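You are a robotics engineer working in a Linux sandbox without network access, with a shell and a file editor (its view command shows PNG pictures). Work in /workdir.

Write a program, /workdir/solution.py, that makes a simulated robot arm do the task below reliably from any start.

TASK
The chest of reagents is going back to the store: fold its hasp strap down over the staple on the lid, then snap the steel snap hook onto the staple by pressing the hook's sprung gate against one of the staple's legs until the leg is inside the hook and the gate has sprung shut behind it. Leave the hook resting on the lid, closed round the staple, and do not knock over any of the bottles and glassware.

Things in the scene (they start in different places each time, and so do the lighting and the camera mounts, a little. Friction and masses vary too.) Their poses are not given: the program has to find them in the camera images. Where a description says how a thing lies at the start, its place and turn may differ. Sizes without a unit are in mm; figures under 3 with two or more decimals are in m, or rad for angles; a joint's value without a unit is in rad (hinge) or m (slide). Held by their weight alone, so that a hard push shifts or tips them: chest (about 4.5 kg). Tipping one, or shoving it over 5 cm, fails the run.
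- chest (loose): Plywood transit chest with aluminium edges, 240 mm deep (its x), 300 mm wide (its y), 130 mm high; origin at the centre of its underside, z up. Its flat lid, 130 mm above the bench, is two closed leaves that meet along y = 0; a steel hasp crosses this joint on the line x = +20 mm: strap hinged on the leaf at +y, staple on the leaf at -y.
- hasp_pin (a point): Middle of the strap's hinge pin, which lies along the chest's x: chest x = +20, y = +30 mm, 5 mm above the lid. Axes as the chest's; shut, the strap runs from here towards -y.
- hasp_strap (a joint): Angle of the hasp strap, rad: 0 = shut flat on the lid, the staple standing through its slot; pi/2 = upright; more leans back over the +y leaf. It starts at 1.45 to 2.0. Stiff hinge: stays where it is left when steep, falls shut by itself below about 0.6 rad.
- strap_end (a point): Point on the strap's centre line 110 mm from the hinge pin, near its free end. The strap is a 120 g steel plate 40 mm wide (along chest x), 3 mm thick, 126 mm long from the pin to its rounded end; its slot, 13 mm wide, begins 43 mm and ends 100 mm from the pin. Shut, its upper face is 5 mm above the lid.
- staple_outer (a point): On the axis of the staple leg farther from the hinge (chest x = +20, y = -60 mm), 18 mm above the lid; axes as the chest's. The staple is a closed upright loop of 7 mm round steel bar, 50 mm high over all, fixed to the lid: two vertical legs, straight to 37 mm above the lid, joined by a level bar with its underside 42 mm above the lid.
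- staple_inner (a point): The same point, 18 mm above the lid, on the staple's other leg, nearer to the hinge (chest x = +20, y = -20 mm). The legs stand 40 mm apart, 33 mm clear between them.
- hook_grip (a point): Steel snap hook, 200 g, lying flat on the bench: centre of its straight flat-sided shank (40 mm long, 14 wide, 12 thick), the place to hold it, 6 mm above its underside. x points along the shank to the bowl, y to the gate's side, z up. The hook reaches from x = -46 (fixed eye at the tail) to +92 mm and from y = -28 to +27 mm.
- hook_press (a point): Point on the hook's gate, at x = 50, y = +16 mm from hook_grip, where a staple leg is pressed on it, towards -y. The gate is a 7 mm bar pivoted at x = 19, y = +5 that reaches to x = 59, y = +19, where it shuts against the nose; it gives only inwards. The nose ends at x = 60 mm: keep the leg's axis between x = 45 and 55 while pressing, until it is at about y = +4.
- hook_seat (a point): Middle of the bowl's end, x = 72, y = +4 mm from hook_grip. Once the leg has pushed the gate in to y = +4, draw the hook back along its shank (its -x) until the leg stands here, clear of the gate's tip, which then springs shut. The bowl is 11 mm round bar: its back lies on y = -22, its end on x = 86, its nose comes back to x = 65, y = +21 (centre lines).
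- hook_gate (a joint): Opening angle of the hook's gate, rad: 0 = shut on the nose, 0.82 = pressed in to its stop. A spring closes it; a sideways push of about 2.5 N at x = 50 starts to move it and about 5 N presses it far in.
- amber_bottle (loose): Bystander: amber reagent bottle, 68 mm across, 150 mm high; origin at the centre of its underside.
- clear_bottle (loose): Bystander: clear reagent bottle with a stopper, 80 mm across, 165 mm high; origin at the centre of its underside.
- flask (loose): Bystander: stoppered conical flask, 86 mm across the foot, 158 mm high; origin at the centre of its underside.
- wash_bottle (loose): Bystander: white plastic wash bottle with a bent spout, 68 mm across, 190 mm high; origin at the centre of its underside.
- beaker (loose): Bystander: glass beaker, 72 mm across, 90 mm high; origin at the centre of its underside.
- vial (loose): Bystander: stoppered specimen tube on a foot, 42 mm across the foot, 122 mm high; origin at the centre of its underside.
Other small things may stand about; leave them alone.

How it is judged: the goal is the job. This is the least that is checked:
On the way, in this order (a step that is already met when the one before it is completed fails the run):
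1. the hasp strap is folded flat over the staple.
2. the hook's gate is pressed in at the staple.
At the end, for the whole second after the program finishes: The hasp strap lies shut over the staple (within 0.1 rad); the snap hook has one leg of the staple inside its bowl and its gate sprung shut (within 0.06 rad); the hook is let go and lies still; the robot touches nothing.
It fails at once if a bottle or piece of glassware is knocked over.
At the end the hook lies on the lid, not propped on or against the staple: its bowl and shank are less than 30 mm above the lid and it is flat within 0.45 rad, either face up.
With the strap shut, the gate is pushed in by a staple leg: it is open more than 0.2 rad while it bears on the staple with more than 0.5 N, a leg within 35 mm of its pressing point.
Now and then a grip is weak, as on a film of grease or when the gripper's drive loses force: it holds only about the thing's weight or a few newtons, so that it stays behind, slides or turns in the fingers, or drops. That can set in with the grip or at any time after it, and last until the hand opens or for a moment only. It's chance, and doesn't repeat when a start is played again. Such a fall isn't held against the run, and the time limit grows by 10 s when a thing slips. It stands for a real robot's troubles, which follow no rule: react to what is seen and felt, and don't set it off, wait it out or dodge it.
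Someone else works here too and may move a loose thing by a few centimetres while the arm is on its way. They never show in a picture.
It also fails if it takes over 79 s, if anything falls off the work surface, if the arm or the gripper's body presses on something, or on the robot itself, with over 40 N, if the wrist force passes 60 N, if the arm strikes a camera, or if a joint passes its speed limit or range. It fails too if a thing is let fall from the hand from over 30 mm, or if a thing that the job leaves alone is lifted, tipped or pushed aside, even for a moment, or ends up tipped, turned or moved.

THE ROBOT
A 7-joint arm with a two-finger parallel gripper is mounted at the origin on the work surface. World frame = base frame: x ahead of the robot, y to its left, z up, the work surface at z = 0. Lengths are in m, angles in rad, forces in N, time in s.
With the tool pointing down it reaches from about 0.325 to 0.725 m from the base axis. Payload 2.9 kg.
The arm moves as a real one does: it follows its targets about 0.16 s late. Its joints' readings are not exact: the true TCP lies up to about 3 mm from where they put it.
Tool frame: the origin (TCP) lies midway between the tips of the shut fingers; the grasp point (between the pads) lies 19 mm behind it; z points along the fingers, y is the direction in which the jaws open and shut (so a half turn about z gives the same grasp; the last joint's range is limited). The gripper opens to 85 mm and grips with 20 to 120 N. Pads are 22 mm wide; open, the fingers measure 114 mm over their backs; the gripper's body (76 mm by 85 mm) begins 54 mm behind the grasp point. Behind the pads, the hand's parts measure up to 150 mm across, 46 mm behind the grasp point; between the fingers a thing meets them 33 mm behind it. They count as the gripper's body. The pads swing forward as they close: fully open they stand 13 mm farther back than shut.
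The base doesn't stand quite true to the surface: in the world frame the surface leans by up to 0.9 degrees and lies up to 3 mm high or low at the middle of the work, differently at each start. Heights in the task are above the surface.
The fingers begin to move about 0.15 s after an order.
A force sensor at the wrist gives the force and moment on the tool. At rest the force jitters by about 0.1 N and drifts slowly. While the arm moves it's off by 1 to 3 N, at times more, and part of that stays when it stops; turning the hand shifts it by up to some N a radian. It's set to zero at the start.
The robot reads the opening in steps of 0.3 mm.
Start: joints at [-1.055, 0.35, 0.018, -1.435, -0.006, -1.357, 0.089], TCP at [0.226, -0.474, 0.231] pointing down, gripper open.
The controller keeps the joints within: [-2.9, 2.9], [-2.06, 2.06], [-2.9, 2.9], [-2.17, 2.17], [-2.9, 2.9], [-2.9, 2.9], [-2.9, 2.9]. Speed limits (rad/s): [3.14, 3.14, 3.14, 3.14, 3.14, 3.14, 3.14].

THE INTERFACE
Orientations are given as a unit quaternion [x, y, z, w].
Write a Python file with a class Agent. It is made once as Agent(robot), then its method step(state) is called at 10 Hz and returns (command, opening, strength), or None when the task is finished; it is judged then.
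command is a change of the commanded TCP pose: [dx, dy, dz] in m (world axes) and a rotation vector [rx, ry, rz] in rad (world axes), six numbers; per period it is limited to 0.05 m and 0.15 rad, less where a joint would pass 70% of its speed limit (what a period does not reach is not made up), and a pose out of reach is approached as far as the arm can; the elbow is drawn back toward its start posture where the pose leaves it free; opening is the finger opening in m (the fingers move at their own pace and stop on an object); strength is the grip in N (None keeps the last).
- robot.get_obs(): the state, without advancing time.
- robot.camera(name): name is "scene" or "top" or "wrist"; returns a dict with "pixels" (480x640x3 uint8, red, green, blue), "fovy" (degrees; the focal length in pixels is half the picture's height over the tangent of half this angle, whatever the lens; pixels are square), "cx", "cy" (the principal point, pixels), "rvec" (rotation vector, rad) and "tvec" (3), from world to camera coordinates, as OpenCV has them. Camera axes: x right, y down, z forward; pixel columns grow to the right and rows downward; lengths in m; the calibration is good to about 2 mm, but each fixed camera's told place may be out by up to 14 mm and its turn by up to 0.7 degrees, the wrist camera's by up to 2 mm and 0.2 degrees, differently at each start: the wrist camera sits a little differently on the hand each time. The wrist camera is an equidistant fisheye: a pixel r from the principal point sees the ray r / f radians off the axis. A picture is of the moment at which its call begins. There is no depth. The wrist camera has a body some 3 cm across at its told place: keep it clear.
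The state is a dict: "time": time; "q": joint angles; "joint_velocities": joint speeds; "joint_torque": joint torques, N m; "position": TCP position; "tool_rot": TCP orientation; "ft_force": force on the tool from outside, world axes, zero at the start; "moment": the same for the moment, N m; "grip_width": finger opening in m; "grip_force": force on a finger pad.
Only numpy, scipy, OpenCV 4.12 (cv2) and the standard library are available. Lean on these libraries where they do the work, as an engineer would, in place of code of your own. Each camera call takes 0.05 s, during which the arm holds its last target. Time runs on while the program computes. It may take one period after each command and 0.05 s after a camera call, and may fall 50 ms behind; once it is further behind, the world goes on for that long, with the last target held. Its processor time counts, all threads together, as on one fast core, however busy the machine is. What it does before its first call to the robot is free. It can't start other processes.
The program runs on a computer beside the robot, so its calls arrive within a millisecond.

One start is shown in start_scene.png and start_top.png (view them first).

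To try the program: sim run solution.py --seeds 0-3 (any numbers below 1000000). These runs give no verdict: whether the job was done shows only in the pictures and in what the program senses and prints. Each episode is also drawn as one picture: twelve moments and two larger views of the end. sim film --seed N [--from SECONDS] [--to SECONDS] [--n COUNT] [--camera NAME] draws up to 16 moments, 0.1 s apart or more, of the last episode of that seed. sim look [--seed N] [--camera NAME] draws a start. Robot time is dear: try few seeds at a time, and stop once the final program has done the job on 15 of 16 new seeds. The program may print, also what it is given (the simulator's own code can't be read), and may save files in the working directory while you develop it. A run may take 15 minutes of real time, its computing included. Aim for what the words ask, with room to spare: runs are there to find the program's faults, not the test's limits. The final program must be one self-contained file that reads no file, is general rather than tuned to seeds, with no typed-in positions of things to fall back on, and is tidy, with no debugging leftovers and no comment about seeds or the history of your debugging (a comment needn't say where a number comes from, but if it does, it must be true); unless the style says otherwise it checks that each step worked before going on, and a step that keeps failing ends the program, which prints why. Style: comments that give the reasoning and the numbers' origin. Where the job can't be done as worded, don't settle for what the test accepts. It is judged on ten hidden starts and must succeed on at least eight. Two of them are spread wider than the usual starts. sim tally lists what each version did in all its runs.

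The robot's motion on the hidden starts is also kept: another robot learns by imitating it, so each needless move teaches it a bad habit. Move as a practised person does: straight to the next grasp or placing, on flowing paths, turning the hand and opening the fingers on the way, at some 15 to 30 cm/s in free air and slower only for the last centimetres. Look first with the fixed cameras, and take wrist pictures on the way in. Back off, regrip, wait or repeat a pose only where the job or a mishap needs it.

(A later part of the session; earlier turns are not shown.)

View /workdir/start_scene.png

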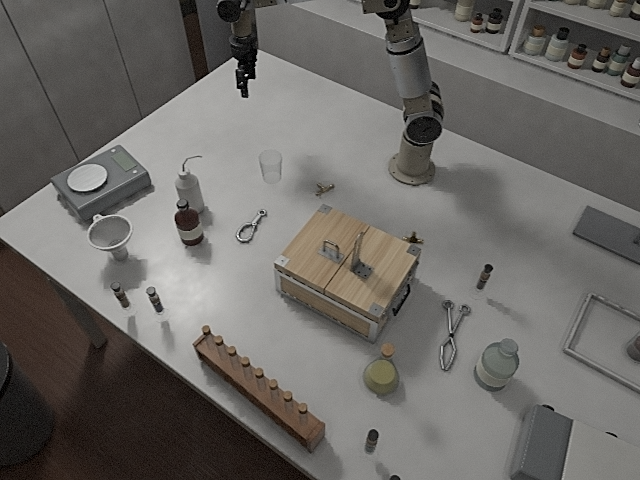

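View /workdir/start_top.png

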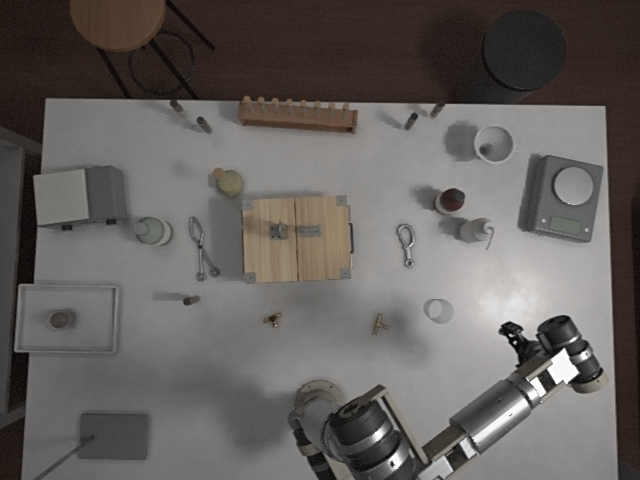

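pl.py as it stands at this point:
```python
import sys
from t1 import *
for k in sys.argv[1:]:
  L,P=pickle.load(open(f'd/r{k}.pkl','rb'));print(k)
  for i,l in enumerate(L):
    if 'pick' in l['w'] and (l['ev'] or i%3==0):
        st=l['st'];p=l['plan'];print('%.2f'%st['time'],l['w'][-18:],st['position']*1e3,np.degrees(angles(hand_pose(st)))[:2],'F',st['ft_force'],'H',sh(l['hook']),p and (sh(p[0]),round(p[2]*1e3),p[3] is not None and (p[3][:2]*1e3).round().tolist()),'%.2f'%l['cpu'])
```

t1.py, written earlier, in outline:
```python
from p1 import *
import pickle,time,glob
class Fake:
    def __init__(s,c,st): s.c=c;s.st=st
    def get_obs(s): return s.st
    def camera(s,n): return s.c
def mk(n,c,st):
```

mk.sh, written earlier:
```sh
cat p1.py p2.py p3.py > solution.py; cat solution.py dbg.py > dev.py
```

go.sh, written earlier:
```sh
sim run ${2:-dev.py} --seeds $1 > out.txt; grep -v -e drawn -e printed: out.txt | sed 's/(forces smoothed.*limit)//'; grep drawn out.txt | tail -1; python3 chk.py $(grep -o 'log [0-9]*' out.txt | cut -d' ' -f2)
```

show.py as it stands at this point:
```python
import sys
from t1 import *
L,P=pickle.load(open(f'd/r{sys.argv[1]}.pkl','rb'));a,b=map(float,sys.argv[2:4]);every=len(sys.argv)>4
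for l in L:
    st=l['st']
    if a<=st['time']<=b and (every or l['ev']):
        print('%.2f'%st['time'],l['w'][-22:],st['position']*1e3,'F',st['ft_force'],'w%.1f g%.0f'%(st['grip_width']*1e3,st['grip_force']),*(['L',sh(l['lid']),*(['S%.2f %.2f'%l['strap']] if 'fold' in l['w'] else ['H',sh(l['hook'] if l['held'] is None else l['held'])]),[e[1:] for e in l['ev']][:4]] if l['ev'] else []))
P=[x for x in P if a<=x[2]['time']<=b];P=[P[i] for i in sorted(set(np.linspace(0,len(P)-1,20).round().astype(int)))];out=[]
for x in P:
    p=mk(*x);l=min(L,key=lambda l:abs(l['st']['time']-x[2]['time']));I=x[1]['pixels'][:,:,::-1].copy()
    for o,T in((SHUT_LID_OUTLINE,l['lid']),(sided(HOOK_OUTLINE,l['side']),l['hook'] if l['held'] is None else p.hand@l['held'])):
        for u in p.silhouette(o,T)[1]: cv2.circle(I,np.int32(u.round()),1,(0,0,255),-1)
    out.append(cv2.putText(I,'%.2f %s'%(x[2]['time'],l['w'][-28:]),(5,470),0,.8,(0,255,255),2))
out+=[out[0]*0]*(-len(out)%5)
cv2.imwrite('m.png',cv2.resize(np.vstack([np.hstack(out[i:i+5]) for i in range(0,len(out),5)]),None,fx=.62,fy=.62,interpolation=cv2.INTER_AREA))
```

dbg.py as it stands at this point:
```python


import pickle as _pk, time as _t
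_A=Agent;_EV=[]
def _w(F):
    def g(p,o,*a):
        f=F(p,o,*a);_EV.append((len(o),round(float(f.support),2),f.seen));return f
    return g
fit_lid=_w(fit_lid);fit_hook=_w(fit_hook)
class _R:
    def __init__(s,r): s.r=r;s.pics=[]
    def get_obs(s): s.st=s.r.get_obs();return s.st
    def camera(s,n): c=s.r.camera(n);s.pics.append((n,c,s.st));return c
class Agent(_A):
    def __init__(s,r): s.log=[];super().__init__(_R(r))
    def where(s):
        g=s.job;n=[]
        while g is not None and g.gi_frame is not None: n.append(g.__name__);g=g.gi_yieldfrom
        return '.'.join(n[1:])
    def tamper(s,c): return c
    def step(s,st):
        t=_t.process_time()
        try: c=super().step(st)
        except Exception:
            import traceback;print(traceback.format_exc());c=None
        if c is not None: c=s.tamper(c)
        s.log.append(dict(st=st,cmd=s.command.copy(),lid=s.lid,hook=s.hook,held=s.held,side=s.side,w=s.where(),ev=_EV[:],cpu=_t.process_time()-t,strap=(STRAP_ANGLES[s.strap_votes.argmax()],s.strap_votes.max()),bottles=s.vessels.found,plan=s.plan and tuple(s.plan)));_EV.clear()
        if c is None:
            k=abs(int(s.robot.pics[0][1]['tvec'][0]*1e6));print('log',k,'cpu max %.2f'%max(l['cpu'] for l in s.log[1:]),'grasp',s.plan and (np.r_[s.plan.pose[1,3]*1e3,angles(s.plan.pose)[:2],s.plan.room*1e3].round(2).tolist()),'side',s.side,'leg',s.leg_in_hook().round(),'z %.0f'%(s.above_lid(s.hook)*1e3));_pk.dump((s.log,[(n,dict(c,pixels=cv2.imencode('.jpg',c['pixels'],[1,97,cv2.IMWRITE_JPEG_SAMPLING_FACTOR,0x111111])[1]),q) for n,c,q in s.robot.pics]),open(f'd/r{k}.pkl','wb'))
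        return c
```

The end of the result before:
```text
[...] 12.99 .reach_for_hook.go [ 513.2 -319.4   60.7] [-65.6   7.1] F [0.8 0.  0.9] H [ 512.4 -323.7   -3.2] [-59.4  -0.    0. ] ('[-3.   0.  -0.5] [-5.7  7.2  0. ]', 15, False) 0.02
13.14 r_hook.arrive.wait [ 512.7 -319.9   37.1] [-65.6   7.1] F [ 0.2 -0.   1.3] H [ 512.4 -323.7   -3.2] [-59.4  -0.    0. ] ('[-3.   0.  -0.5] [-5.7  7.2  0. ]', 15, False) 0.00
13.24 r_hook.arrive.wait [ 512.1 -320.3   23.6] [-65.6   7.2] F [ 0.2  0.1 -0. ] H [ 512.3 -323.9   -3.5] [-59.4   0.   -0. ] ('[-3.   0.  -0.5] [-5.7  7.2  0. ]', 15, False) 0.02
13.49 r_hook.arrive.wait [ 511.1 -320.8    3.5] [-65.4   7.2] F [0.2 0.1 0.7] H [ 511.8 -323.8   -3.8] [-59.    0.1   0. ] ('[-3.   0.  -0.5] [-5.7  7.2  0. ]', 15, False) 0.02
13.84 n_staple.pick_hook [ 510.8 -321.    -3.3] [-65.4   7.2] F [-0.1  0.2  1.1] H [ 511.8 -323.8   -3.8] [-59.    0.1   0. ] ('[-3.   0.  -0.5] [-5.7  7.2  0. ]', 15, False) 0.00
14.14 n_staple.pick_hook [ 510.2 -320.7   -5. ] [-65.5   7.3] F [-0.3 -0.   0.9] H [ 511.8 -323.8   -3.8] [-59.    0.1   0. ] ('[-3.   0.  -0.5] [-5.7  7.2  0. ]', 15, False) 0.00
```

```bash
cd /workdir && sim film --seed 205 --from 7.4 --to 11.93 --n 16 --camera wrist; sim film --seed 205 --from 10.4 --to 11.93 --n 8 --camera scene; ls pics | grep part
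```

View /workdir/pics/part_5_205.png

View /workdir/pics/part_6_205.png

```text
picture: /workdir/pics/part_5_205.png
picture: /workdir/pics/part_6_205.png
part_0_3.png
part_1_19.png
part_2_102.png
part_3_201.png
part_4_205.png
part_5_205.png
part_6_205.png
```

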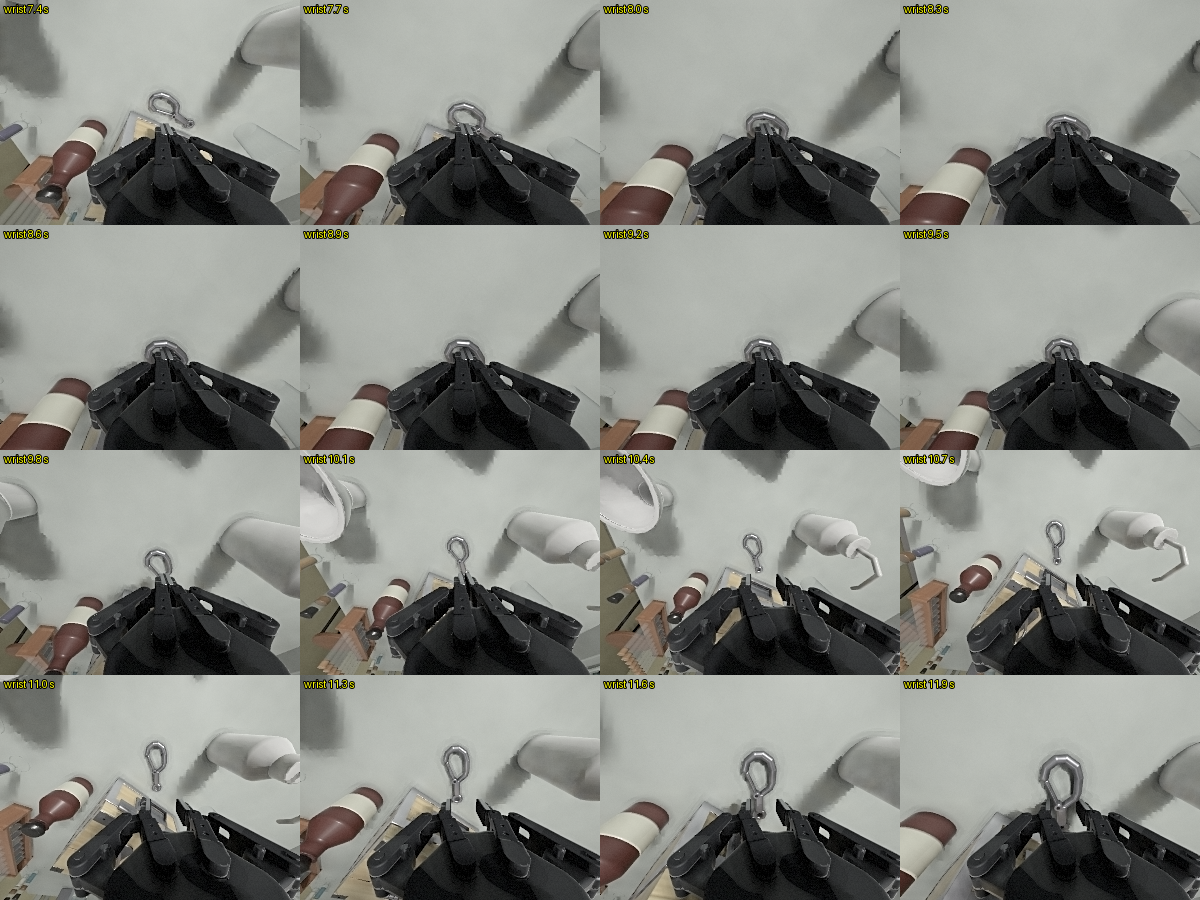

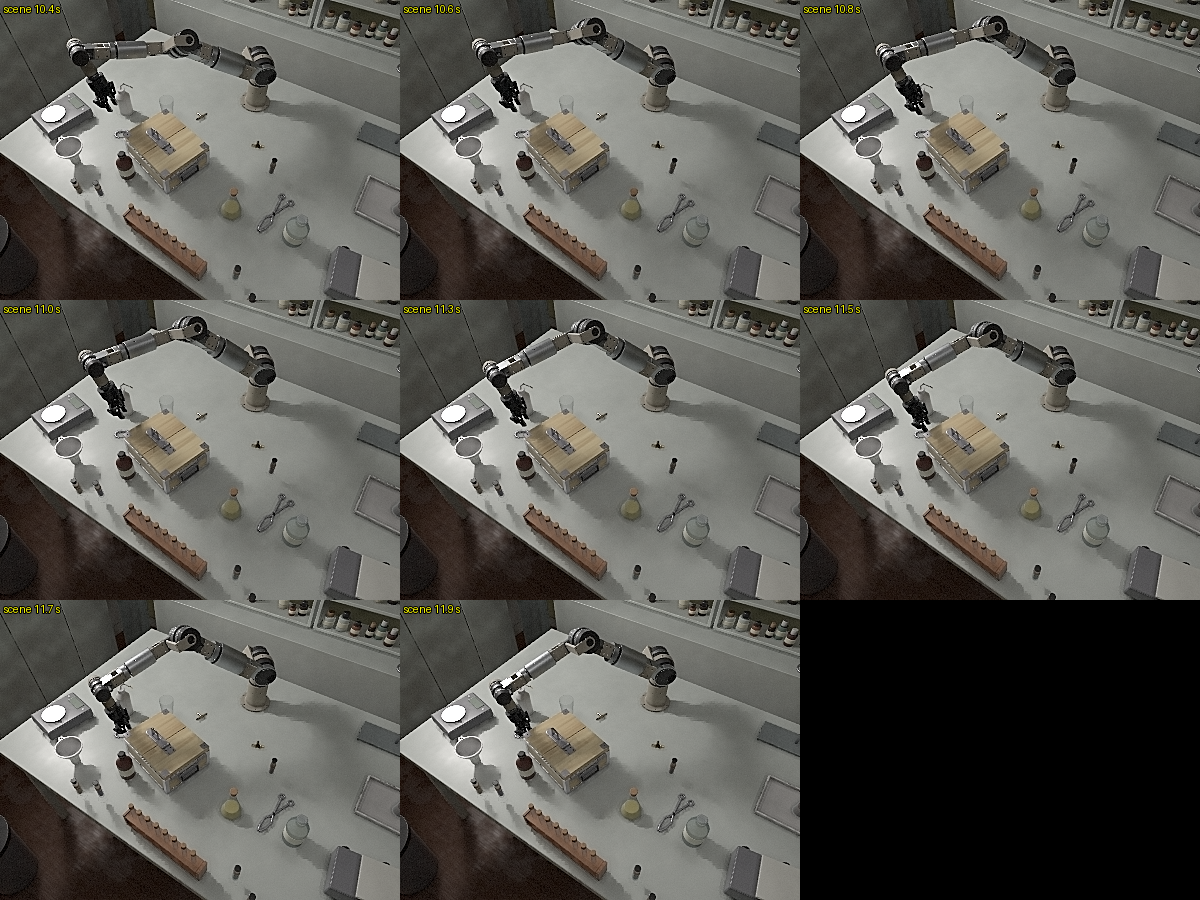

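```bash
cd /workdir && sed -i "s/        if c is not None: c=s.tamper(c)/        if norm(st['ft_force'])>45: c=None\n        if c is not None: c=s.tamper(c)/" dbg.py && sh mk.sh && sh go.sh 205; K=$(grep -o 'log [0-9]*' out.txt | cut -d' ' -f2); python3 pl.py $K | tail -32; python3 - $K <<'E'
import sys
from t1 import *
L,P=pickle.load(open(f'd/r{sys.argv[1]}.pkl','rb'))
for l in L:
    st=l['st']
    if 4<st['time']<13: print('%.2f'%st['time'],sh(hand_pose(st)),'C',sh(l['cmd']),'q4 %.2f'%st['q'][3],'v %.1f'%np.abs(st['joint_velocities']).max(),sh(l['lid']))
E
```

```text
seed 205: ran (12.13 s, 0.57 s of it while the program computed)
  peaks : {'wrist_N': 60.39, 'joint_speed': 0.6}; upsets: ['chest was moved 21 mm at 4.0 s']
    8.3 s: no room to grip the hook where it lies; pulling it clear.
    12.1 s, fitting the hook: the hand met something with 64 N.
    log 29907 cpu max 0.15 grasp [-5.0, 0.0, 0.25, 14.69] side 1 leg [-129.   95.] z -129
1 run
seed 205 drawn, picture: /workdir/pics/film_73_205.png
5.45 .reach_for_hook.go [ 557.2 -241.7  225.9] [-35.3   3.9] F [0.2 0.5 0.8] H [ 504.8 -343.     0.9] [-26.3   0.    0. ] ('[62.   0.   0.9] [-51.6  17.2  -0. ]', 18, [-27.0, -65.0]) 0.14
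5.66 .reach_for_hook.go [ 554.4 -267.2  226.7] [-45.   6.] F [-0.6 -0.8  0.9] H [ 505.2 -343.1    0.9] [-25.7  -0.   -0. ] ('[62.   0.   0.9] [-51.6  17.2  -0. ]', 16, [-0.0, -70.0]) 0.15
5.87 ook.reach_for_hook [ 557.7 -281.9  227.6] [-52.9   8. ] F [-0.4 -0.4  1.1] H [ 505.7 -342.4    1.3] [-26.7   0.   -0. ] ('[62.   0.   0.9] [-51.6  17.2  -0. ]', 16, [-0.0, -70.0]) 0.14
6.07 ook.reach_for_hook [ 557.2 -309.5  228.9] [-61.3  10.4] F [-1.3 -1.5  1.6] H [ 505.9 -343.3    1.8] [-26.4   0.   -0. ] ('[62.   0.   0.9] [-51.6  17.2  -0. ]', 18, [-0.0, -70.0]) 0.14
6.28 ook.reach_for_hook [ 558.8 -338.4  229.2] [-69.3  13.3] F [-0.4  0.1  1.3] H [ 505.8 -343.5    2.1] [-26.2   0.   -0. ] ('[62.   0.   0.9] [-51.6  17.2  -0. ]', 18, [-0.0, -70.0]) 0.14
6.48 ook.reach_for_hook [ 558.4 -363.8  224.8] [-75.9  15.6] F [-0.7 -0.9  2.2] H [ 505.9 -344.     2.7] [-26.2   0.    0. ] ('[62.   0.   0.9] [-51.6  17.2  -0. ]', 18, [-0.0, -70.0]) 0.15
6.69 ook.reach_for_hook [ 560.2 -371.   207.3] [-78.2  16.7] F [-0.  -0.3  2.1] H [ 505.7 -343.8    2.6] [-26.2   0.    0. ] ('[62.   0.   0.9] [-51.6  17.2  -0. ]', 18, [-0.0, -70.0]) 0.15
6.90 ook.reach_for_hook [ 563.4 -369.7  181.7] [-78.3  17. ] F [-0.1 -0.7  2.3] H [ 505.8 -343.6    2.3] [-26.1  -0.    0. ] ('[62.   0.   0.9] [-51.6  17.2  -0. ]', 18, [-0.0, -70.0]) 0.15
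7.11 ook.reach_for_hook [ 564.9 -367.7  154.5] [-78.  17.] F [-0.  -1.4  2.2] H [ 505.9 -344.     2.5] [-26.1   0.   -0. ] ('[62.   0.   0.9] [-51.6  17.2  -0. ]', 18, [-0.0, -70.0]) 0.14
7.32 ook.reach_for_hook [ 564.9 -367.4  126.7] [-77.9  17.1] F [ 0.2 -0.4  2.2] H [ 505.7 -343.9    2.3] [-26.2  -0.    0.1] ('[62.   0.   0.9] [-51.6  17.2  -0. ]', 18, [-0.0, -70.0]) 0.13
7.52 .reach_for_hook.go [ 563.4 -369.5   99.5] [-78.1  17.1] F [ 0.6 -0.4  1.6] H [ 505.8 -344.3    2.4] [-26.3  -0.    0. ] ('[62.   0.   0.9] [-51.6  17.2  -0. ]', 18, [-0.0, -70.0]) 0.02
7.77 .reach_for_hook.go [ 563.6 -369.    56.3] [-78.1  17.3] F [ 0.4  0.2 -0.2] H [ 505.8 -344.2    2. ] [-26.4   0.    0. ] ('[62.   0.   0.9] [-51.6  17.2  -0. ]', 18, [-0.0, -70.0]) 0.02
8.02 r_hook.arrive.wait [ 561.4 -371.9   24.2] [-78.3  17.1] F [-0.5 -0.8  0.6] H [ 505.6 -344.     1.6] [-26.5   0.    0.1] ('[62.   0.   0.9] [-51.6  17.2  -0. ]', 18, [-0.0, -70.0]) 0.02
8.17 r_hook.arrive.wait [ 561.2 -372.    13. ] [-78.3  17.2] F [-0.3 -0.3  1.2] H [ 505.6 -344.     1.6] [-26.5   0.    0.1] ('[62.   0.   0.9] [-51.6  17.2  -0. ]', 18, [-0.0, -70.0]) 0.00
8.27 pull_hook_clear.go [ 561.3 -371.7    7.8] [-78.3  17.2] F [-0.2 -0.4  0. ] H [ 505.6 -344.     1.6] [-26.5   0.    0.1] ('[62.   0.   0.9] [-51.6  17.2  -0. ]', 18, [-0.0, -70.0]) 0.02
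8.52 pull_hook_clear.go [ 561.  -372.2    3.2] [-78.3  17.2] F [ 0.2 -0.2  1. ] H [ 505.6 -344.     1.6] [-26.5   0.    0.1] ('[62.   0.   0.9] [-51.6  17.2  -0. ]', 18, [-0.0, -70.0]) 0.00
8.82 pull_hook_clear.go [ 560.8 -385.8    2.2] [-78.4  17.3] F [-0.3  0.4  0.5] H [ 505.6 -344.     1.6] [-26.5   0.    0.1] ('[62.   0.   0.9] [-51.6  17.2  -0. ]', 18, [-0.0, -70.0]) 0.00
9.12 pull_hook_clear.go [ 561.2 -407.     2.9] [-78.4  17.2] F [-0.   0.1  0.7] H [ 505.6 -344.     1.6] [-26.5   0.    0.1] ('[62.   0.   0.9] [-51.6  17.2  -0. ]', 18, [-0.0, -70.0]) 0.00
9.42 k_clear.rise_to.go [ 561.3 -427.9    2.9] [-78.4  17.2] F [0.1 0.4 1.3] H [ 526.  -390.5    1.6] [-55.6   0.    0. ] None 0.00
9.72 k_clear.rise_to.go [ 560.2 -441.1   10.3] [-78.4  17.3] F [ 0.1 -0.2  0.7] H [ 526.  -390.5    1.6] [-55.6   0.    0. ] None 0.00
10.02 k_clear.rise_to.go [ 558.7 -444.3   67.4] [-78.6  17.6] F [ 1.  -0.2 -0.1] H [ 526.  -390.5    1.6] [-55.6   0.    0. ] None 0.00
10.22 .reach_for_hook.go [ 560.5 -443.2  118.8] [-78.1  17.2] F [ 0.5 -0.8  1.9] H [ 532.4 -382.8    3.1] [-60.7  -0.1  -0. ] ('[-3.  -5.  -0.5] [0.  7.2 0. ]', 14, False) 0.02
10.37 .reach_for_hook.go [ 559.2 -438.1  132.8] [-78.1  18. ] F [ 0.3 -0.2  0. ] H [ 532.4 -382.8    3.1] [-60.7  -0.1  -0. ] ('[-3.  -5.  -0.5] [0.  7.2 0. ]', 14, False) 0.00
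10.47 ook.reach_for_hook [ 555.9 -438.9  145.8] [-77.8  17.9] F [-0.4 -0.2  0.7] H [ 531.8 -383.     3.5] [-60.7   0.1   0. ] ('[-3.  -5.   0.5] [ 0.  14.3  0. ]', 15, False) 0.07
10.72 ook.reach_for_hook [ 549.1 -429.   171.8] [-72.4  14.5] F [ 0.  -0.9  1. ] H [ 532.4 -382.     3.3] [-60.9   0.   -0. ] ('[-3.  -5.   0.5] [ 0.  14.3  0. ]', 14, False) 0.07
10.97 ook.reach_for_hook [ 539.4 -402.6  165.8] [-65.7  15.1] F [-0.2  0.1  1.2] H [ 532.4 -381.5    2.5] [-61.2   0.    0. ] ('[-3.  -5.   0.5] [ 0.  14.3  0. ]', 14, False) 0.07
11.12 ook.reach_for_hook [ 536.6 -398.   148.2] [-64.5  15.8] F [ 0.3 -0.4  2.3] H [ 532.4 -381.5    2.5] [-61.2   0.    0. ] ('[-3.  -5.   0.5] [ 0.  14.3  0. ]', 14, False) 0.00
11.22 ook.reach_for_hook [ 536.5 -397.   133.7] [-64.2  15.7] F [-0.8 -0.1  1.9] H [ 532.6 -382.3    2.6] [-61.1   0.    0. ] ('[-3.  -5.   0.5] [ 0.  14.3  0. ]', 15, False) 0.07
11.47 ook.reach_for_hook [ 535.3 -399.    91.9] [-64.3  15.6] F [ 0.5 -0.5  0.2] H [ 532.5 -382.2    2.2] [-61.2  -0.   -0. ] ('[-3.  -5.   0.5] [ 0.  14.3  0. ]', 15, False) 0.03
11.72 .reach_for_hook.go [ 535.7 -399.1   47. ] [-64.4  15.6] F [-0.7 -0.5  0.2] H [ 532.8 -382.6    2.1] [-61.4   0.    0. ] ('[-3.  -5.   0.5] [ 0.  14.3  0. ]', 15, False) 0.03
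11.87 .reach_for_hook.go [ 536.1 -398.3   21.2] [-64.5  15.6] F [ 0.4 -0.   2.3] H [ 532.8 -382.6    2.1] [-61.4   0.    0. ] ('[-3.  -5.   0.5] [ 0.  14.3  0. ]', 15, False) 0.00
11.97 r_hook.arrive.wait [ 536.3 -397.     2.8] [-64.5  15.8] F [ 0.5 -0.9  5.7] H [ 532.6 -383.1    1.9] [-61.2  -0.    0. ] ('[-3.  -5.   0.5] [ 0.  14.3  0. ]', 15, False) 0.02
4.10 [ 556.6 -190.   204.2] [-16.1  -0.4   0.8] C [ 553.2 -205.   186.3] [-15.7  -0.    1.1] q4 -1.31 v 0.2 [ 549.1 -159.6  127. ] [-15.7  -0.    1.2]
4.25 [ 553.  -202.7  193.7] [-16.4  -0.2   1. ] C [ 553.2 -205.1  187.1] [-15.7  -0.    1.1] q4 -1.32 v 0.1 [ 549.3 -159.6  127. ] [-15.7  -0.    1.1]
4.40 [ 550.7 -208.9  188.5] [-16.6   0.    0.9] C [ 553.2 -205.1  193.7] [-15.7  -0.    1.1] q4 -1.32 v 0.0 [ 549.5 -159.6  127.1] [-15.7  -0.    1.2]
4.55 [ 553.4 -203.5  187.4] [-15.9  -0.    1.2] C [ 553.2 -205.1  204. ] [-15.7  -0.    1.1] q4 -1.32 v 0.1 [ 549.4 -159.5  127.2] [-15.7  -0.    1.1]
4.70 [ 553.5 -199.6  190. ] [-15.5   0.3   1.2] C [ 553.2 -205.6  214.1] [-15.9   0.    1.1] q4 -1.32 v 0.1 [ 549.7 -158.3  127.2] [-15.8  -0.3   0.5]
4.85 [ 552.8 -203.3  197.8] [-15.8   0.4   1.1] C [ 553.4 -209.5  218.7] [-17.8   0.4   1. ] q4 -1.30 v 0.2 [ 549.7 -158.3  127.2] [-15.8  -0.3   0.5]
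4.95 [ 553.1 -205.   206.4] [-16.3   0.4   1.1] C [ 554.2 -224.   220.6] [-24.9   2.    1. ] q4 -1.28 v 0.2 [ 549.  -160.1  127.4] [-15.8  -0.5   1.5]
5.10 [ 553.8 -207.7  218.2] [-18.3   0.5   1.1] C [ 554.8 -235.4  221. ] [-30.5   3.3   0.9] q4 -1.25 v 0.4 [ 549.  -160.1  127.4] [-15.8  -0.5   1.5]
5.20 [ 554.4 -215.6  223.6] [-22.4   1.3   1.1] C [ 555.7 -252.5  221.5] [-38.8   5.1   0.8] q4 -1.21 v 0.6 [ 549.2 -160.4  127.1] [-15.9  -0.5   1.5]
5.35 [ 555.5 -231.3  225.3] [-29.6   2.6   1. ] C [ 556.3 -264.   221.9] [-44.4   6.4   0.7] q4 -1.14 v 0.7 [ 549.2 -160.4  127.1] [-15.9  -0.5   1.5]
5.45 [ 557.2 -241.7  225.9] [-35.3   3.9   1. ] C [ 557.3 -282.2  222.4] [-52.8   8.4   0.6] q4 -1.09 v 0.8 [ 550.2 -160.   128. ] [-16.   -0.6   0.6]
5.66 [ 554.4 -267.2  226.7] [-45.    6.    0.7] C [ 558.3 -307.5  223.2] [-60.9  10.9   0.4] q4 -1.00 v 0.6 [ 550.5 -161.2  129.4] [-15.7  -0.5   0.1]
5.87 [ 557.7 -281.9  227.6] [-52.9   8.    0.7] C [ 559.6 -337.6  224.1] [-69.   13.9   0.2] q4 -0.91 v 0.6 [ 550.5 -162.   130.5] [-15.7  -0.1   0. ]
6.07 [ 557.2 -309.5  228.9] [-61.3  10.4   0.4] C [ 560.7 -362.6  221.9] [-76.   16.4   0. ] q4 -0.79 v 0.9 [ 550.9 -160.7  130.5] [-15.7   0.5  -0.2]
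6.28 [ 558.8 -338.4  229.2] [-69.3  13.3   0.2] C [ 561.1 -370.1  204. ] [-78.2  17.2  -0. ] q4 -0.62 v 0.9 [ 550.9 -160.7  130.5] [-15.7   0.5  -0.2]
6.48 [ 558.4 -363.8  224.8] [-75.9  15.6   0.1] C [ 561.2 -370.4  177.3] [-78.1  17.2  -0. ] q4 -0.49 v 0.3 [ 550.9 -160.7  130.5] [-15.7   0.5  -0.2]
6.69 [ 560.2 -371.   207.3] [-78.2  16.7   0.1] C [ 561.2 -370.5  150.3] [-78.1  17.2  -0. ] q4 -0.48 v 0.3 [ 550.9 -160.7  130.5] [-15.7   0.5  -0.2]
6.90 [ 563.4 -369.7  181.7] [-78.3  17.    0.2] C [ 561.3 -370.7  123.3] [-78.   17.2  -0. ] q4 -0.55 v 0.4 [ 550.9 -160.7  130.5] [-15.7   0.5  -0.2]
7.11 [ 564.9 -367.7  154.5] [-78.   17.    0.2] C [ 561.3 -370.8   96.3] [-77.9  17.2  -0. ] q4 -0.62 v 0.4 [ 550.9 -160.7  130.5] [-15.7   0.5  -0.2]
7.32 [ 564.9 -367.4  126.7] [-77.9  17.1   0.1] C [ 561.4 -371.    69.3] [-77.8  17.2  -0. ] q4 -0.67 v 0.3 [ 550.9 -160.7  130.5] [-15.7   0.5  -0.2]
7.52 [ 563.4 -369.5   99.5] [-78.1  17.1   0.1] C [ 561.4 -371.3   43. ] [-77.8  17.2   0. ] q4 -0.72 v 0.3 [ 550.9 -160.7  130.5] [-15.7   0.5  -0.2]
7.67 [ 563.2 -369.5   75.3] [-78.1  17.2   0.1] C [ 561.4 -371.6   29.3] [-77.8  17.2   0. ] q4 -0.75 v 0.3 [ 550.9 -160.7  130.5] [-15.7   0.5  -0.2]
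7.77 [ 563.6 -369.    56.3] [-78.1  17.3   0.2] C [ 561.4 -371.7   16.8] [-77.8  17.2   0. ] q4 -0.78 v 0.3 [ 550.9 -160.7  130.5] [-15.7   0.5  -0.2]
7.92 [ 562.3 -370.5   35. ] [-78.2  17.2   0. ] C [ 561.4 -371.7   10. ] [-77.9  17.2   0. ] q4 -0.80 v 0.2 [ 550.9 -160.7  130.5] [-15.7   0.5  -0.2]
8.02 [ 561.4 -371.9   24.2] [-78.3  17.1  -0.1] C [ 561.3 -371.8    3.7] [-78.   17.2  -0. ] q4 -0.81 v 0.2 [ 550.9 -160.7  130.5] [-15.7   0.5  -0.2]
8.17 [ 561.2 -372.    13. ] [-78.3  17.2  -0.1] C [ 561.3 -371.8    2.9] [-78.   17.2  -0. ] q4 -0.82 v 0.1 [ 550.9 -160.7  130.5] [-15.7   0.5  -0.2]
8.27 [ 561.3 -371.7    7.8] [-78.3  17.2  -0.1] C [ 561.3 -372.7    2.9] [-78.   17.2  -0. ] q4 -0.82 v 0.1 [ 550.9 -160.7  130.5] [-15.7   0.5  -0.2]
8.42 [ 561.2 -371.9    4.3] [-78.3  17.2  -0.1] C [ 561.3 -376.3    2.9] [-78.   17.2  -0. ] q4 -0.83 v 0.0 [ 550.9 -160.7  130.5] [-15.7   0.5  -0.2]
8.52 [ 561.  -372.2    3.2] [-78.3  17.2  -0.1] C [ 561.3 -382.6    2.9] [-78.   17.2  -0. ] q4 -0.83 v 0.0 [ 550.9 -160.7  130.5] [-15.7   0.5  -0.2]
8.62 [ 560.5 -373.4    1.5] [-78.3  17.4  -0.2] C [ 561.3 -389.6    2.9] [-78.   17.2  -0. ] q4 -0.82 v 0.1 [ 550.9 -160.7  130.5] [-15.7   0.5  -0.2]
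8.72 [ 560.8 -378.8    1.8] [-78.3  17.3  -0.2] C [ 561.3 -396.6    2.9] [-78.   17.2  -0. ] q4 -0.80 v 0.2 [ 550.9 -160.7  130.5] [-15.7   0.5  -0.2]
8.82 [ 560.8 -385.8    2.2] [-78.4  17.3  -0.2] C [ 561.3 -403.6    2.9] [-78.   17.2  -0. ] q4 -0.78 v 0.3 [ 550.9 -160.7  130.5] [-15.7   0.5  -0.2]
8.92 [ 560.9 -393.     2.5] [-78.4  17.2  -0.2] C [ 561.3 -410.6    2.9] [-78.   17.2  -0. ] q4 -0.75 v 0.3 [ 550.9 -160.7  130.5] [-15.7   0.5  -0.2]
9.02 [ 561.  -400.     2.8] [-78.4  17.2  -0.1] C [ 561.3 -417.6    2.9] [-78.   17.2  -0. ] q4 -0.72 v 0.3 [ 550.9 -160.7  130.5] [-15.7   0.5  -0.2]
9.12 [ 561.2 -407.     2.9] [-78.4  17.2  -0.1] C [ 561.3 -424.6    2.9] [-78.   17.2  -0. ] q4 -0.69 v 0.3 [ 550.9 -160.7  130.5] [-15.7   0.5  -0.2]
9.22 [ 561.2 -413.9    2.9] [-78.4  17.2  -0.1] C [ 561.3 -431.6    2.9] [-78.   17.2  -0. ] q4 -0.66 v 0.3 [ 550.9 -160.7  130.5] [-15.7   0.5  -0.2]
9.32 [ 561.3 -420.9    2.9] [-78.4  17.2  -0.1] C [ 561.3 -437.7    2.9] [-78.   17.2  -0. ] q4 -0.62 v 0.4 [ 550.9 -160.7  130.5] [-15.7   0.5  -0.2]
9.42 [ 561.3 -427.9    2.9] [-78.4  17.2  -0.1] C [ 561.3 -441.1    3.8] [-78.   17.2  -0. ] q4 -0.58 v 0.4 [ 550.9 -160.7  130.5] [-15.7   0.5  -0.2]
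9.52 [ 561.1 -434.1    2.8] [-78.4  17.2  -0.1] C [ 561.3 -441.8   12.1] [-78.   17.2  -0. ] q4 -0.55 v 0.3 [ 550.9 -160.7  130.5] [-15.7   0.5  -0.2]
9.62 [ 560.7 -438.5    3.8] [-78.4  17.3  -0.2] C [ 561.3 -441.8   32.9] [-78.   17.2  -0. ] q4 -0.52 v 0.2 [ 550.9 -160.7  130.5] [-15.7   0.5  -0.2]
9.72 [ 560.2 -441.1   10.3] [-78.4  17.3  -0.2] C [ 561.3 -441.8   60.3] [-78.   17.2  -0. ] q4 -0.50 v 0.3 [ 550.9 -160.7  130.5] [-15.7   0.5  -0.2]
9.82 [ 559.  -441.6   20.5] [-78.5  17.6  -0.4] C [ 561.3 -441.8   88.3] [-78.   17.2  -0. ] q4 -0.47 v 0.4 [ 550.9 -160.7  130.5] [-15.7   0.5  -0.2]
9.92 [ 558.4 -442.4   40.5] [-78.6  17.8  -0.5] C [ 561.3 -441.8  116.3] [-78.   17.2  -0. ] q4 -0.43 v 0.6 [ 550.9 -160.7  130.5] [-15.7   0.5  -0.2]
10.02 [ 558.7 -444.3   67.4] [-78.6  17.6  -0.5] C [ 561.3 -441.8  144.3] [-78.   17.2  -0. ] q4 -0.36 v 0.8 [ 550.9 -160.7  130.5] [-15.7   0.5  -0.2]
10.12 [ 559.8 -446.3   99.7] [-78.5  17.1  -0.2] C [ 561.3 -441.8  172.3] [-78.   17.2  -0. ] q4 -0.27 v 1.0 [ 550.9 -160.7  130.5] [-15.7   0.5  -0.2]
10.22 [ 560.5 -443.2  118.8] [-78.1  17.2  -0.3] C [ 559.4 -438.8  208.6] [-77.   16.7  -0. ] q4 -0.21 v 1.7 [ 550.9 -160.7  130.5] [-15.7   0.5  -0.2]
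10.37 [ 559.2 -438.1  132.8] [-78.1  18.   -0.6] C [ 553.3 -428.7  219.7] [-74.   14.9  -0. ] q4 -0.20 v 1.6 [ 550.9 -160.7  130.5] [-15.7   0.5  -0.2]
10.47 [ 555.9 -438.9  145.8] [-77.8  17.9  -0.5] C [ 539.3 -404.7  223.1] [-67.   11.7  -0. ] q4 -0.23 v 0.8 [ 550.9 -160.7  130.5] [-15.7   0.5  -0.2]
10.62 [ 548.8 -441.2  164.6] [-76.1  15.7  -0.9] C [ 531.3 -391.3  223.2] [-63.2  12.2  -0. ] q4 -0.37 v 1.3 [ 550.9 -160.7  130.5] [-15.7   0.5  -0.2]
10.72 [ 549.1 -429.   171.8] [-72.4  14.5  -0.5] C [ 526.2 -383.2  210.4] [-60.8  14.2  -0. ] q4 -0.51 v 1.3 [ 550.9 -160.7  130.5] [-15.7   0.5  -0.2]
10.87 [ 544.6 -408.9  174.3] [-67.6  14.2  -0.5] C [ 526.  -382.8  193.5] [-60.7  14.4  -0. ] q4 -0.65 v 0.6 [ 550.9 -160.7  130.5] [-15.7   0.5  -0.2]
10.97 [ 539.4 -402.6  165.8] [-65.7  15.1  -0.6] C [ 526.1 -382.6  166.5] [-60.8  14.4   0. ] q4 -0.70 v 0.4 [ 550.9 -160.7  130.5] [-15.7   0.5  -0.2]
11.12 [ 536.6 -398.   148.2] [-64.5  15.8  -0.5] C [ 526.2 -382.5  148.5] [-60.8  14.4   0. ] q4 -0.74 v 0.4 [ 550.9 -160.7  130.5] [-15.7   0.5  -0.2]
11.22 [ 536.5 -397.   133.7] [-64.2  15.7  -0.5] C [ 526.3 -382.2  121.5] [-60.9  14.4   0. ] q4 -0.78 v 0.4 [ 550.9 -160.7  130.5] [-15.7   0.5  -0.2]
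11.37 [ 535.5 -398.7  111.3] [-64.3  15.6  -0.4] C [ 526.4 -382.2  103.5] [-60.9  14.4   0. ] q4 -0.82 v 0.4 [ 550.9 -160.7  130.5] [-15.7   0.5  -0.2]
11.47 [ 535.3 -399.    91.9] [-64.3  15.6  -0.4] C [ 526.5 -382.1   76.5] [-61.   14.3   0. ] q4 -0.85 v 0.4 [ 550.9 -160.7  130.5] [-15.7   0.5  -0.2]
11.62 [ 535.5 -398.9   66.5] [-64.4  15.6  -0.4] C [ 526.6 -382.1   58.5] [-61.1  14.3   0. ] q4 -0.87 v 0.4 [ 550.9 -160.7  130.5] [-15.7   0.5  -0.2]
11.72 [ 535.7 -399.1   47. ] [-64.4  15.6  -0.4] C [ 526.7 -382.    33.9] [-61.2  14.3   0. ] q4 -0.89 v 0.4 [ 550.9 -160.7  130.5] [-15.7   0.5  -0.2]
11.87 [ 536.1 -398.3   21.2] [-64.5  15.6  -0.3] C [ 526.7 -382.1   23. ] [-61.3  14.3   0. ] q4 -0.91 v 0.3 [ 550.9 -160.7  130.5] [-15.7   0.5  -0.2]
11.97 [ 536.3 -397.     2.8] [-64.5  15.8  -0.4] C [ 526.8 -382.3   12. ] [-61.3  14.3   0. ] q4 -0.92 v 0.2 [ 550.9 -160.7  130.5] [-15.7   0.5  -0.2]
12.12 [ 535.5 -396.8   -3. ] [-63.7  16.1  -0.1] C [ 535.4 -396.7   -2.5] [-63.7  16.1  -0.1] q4 -0.92 v 0.1 [ 550.9 -160.7  130.5] [-15.7   0.5  -0.2]
```

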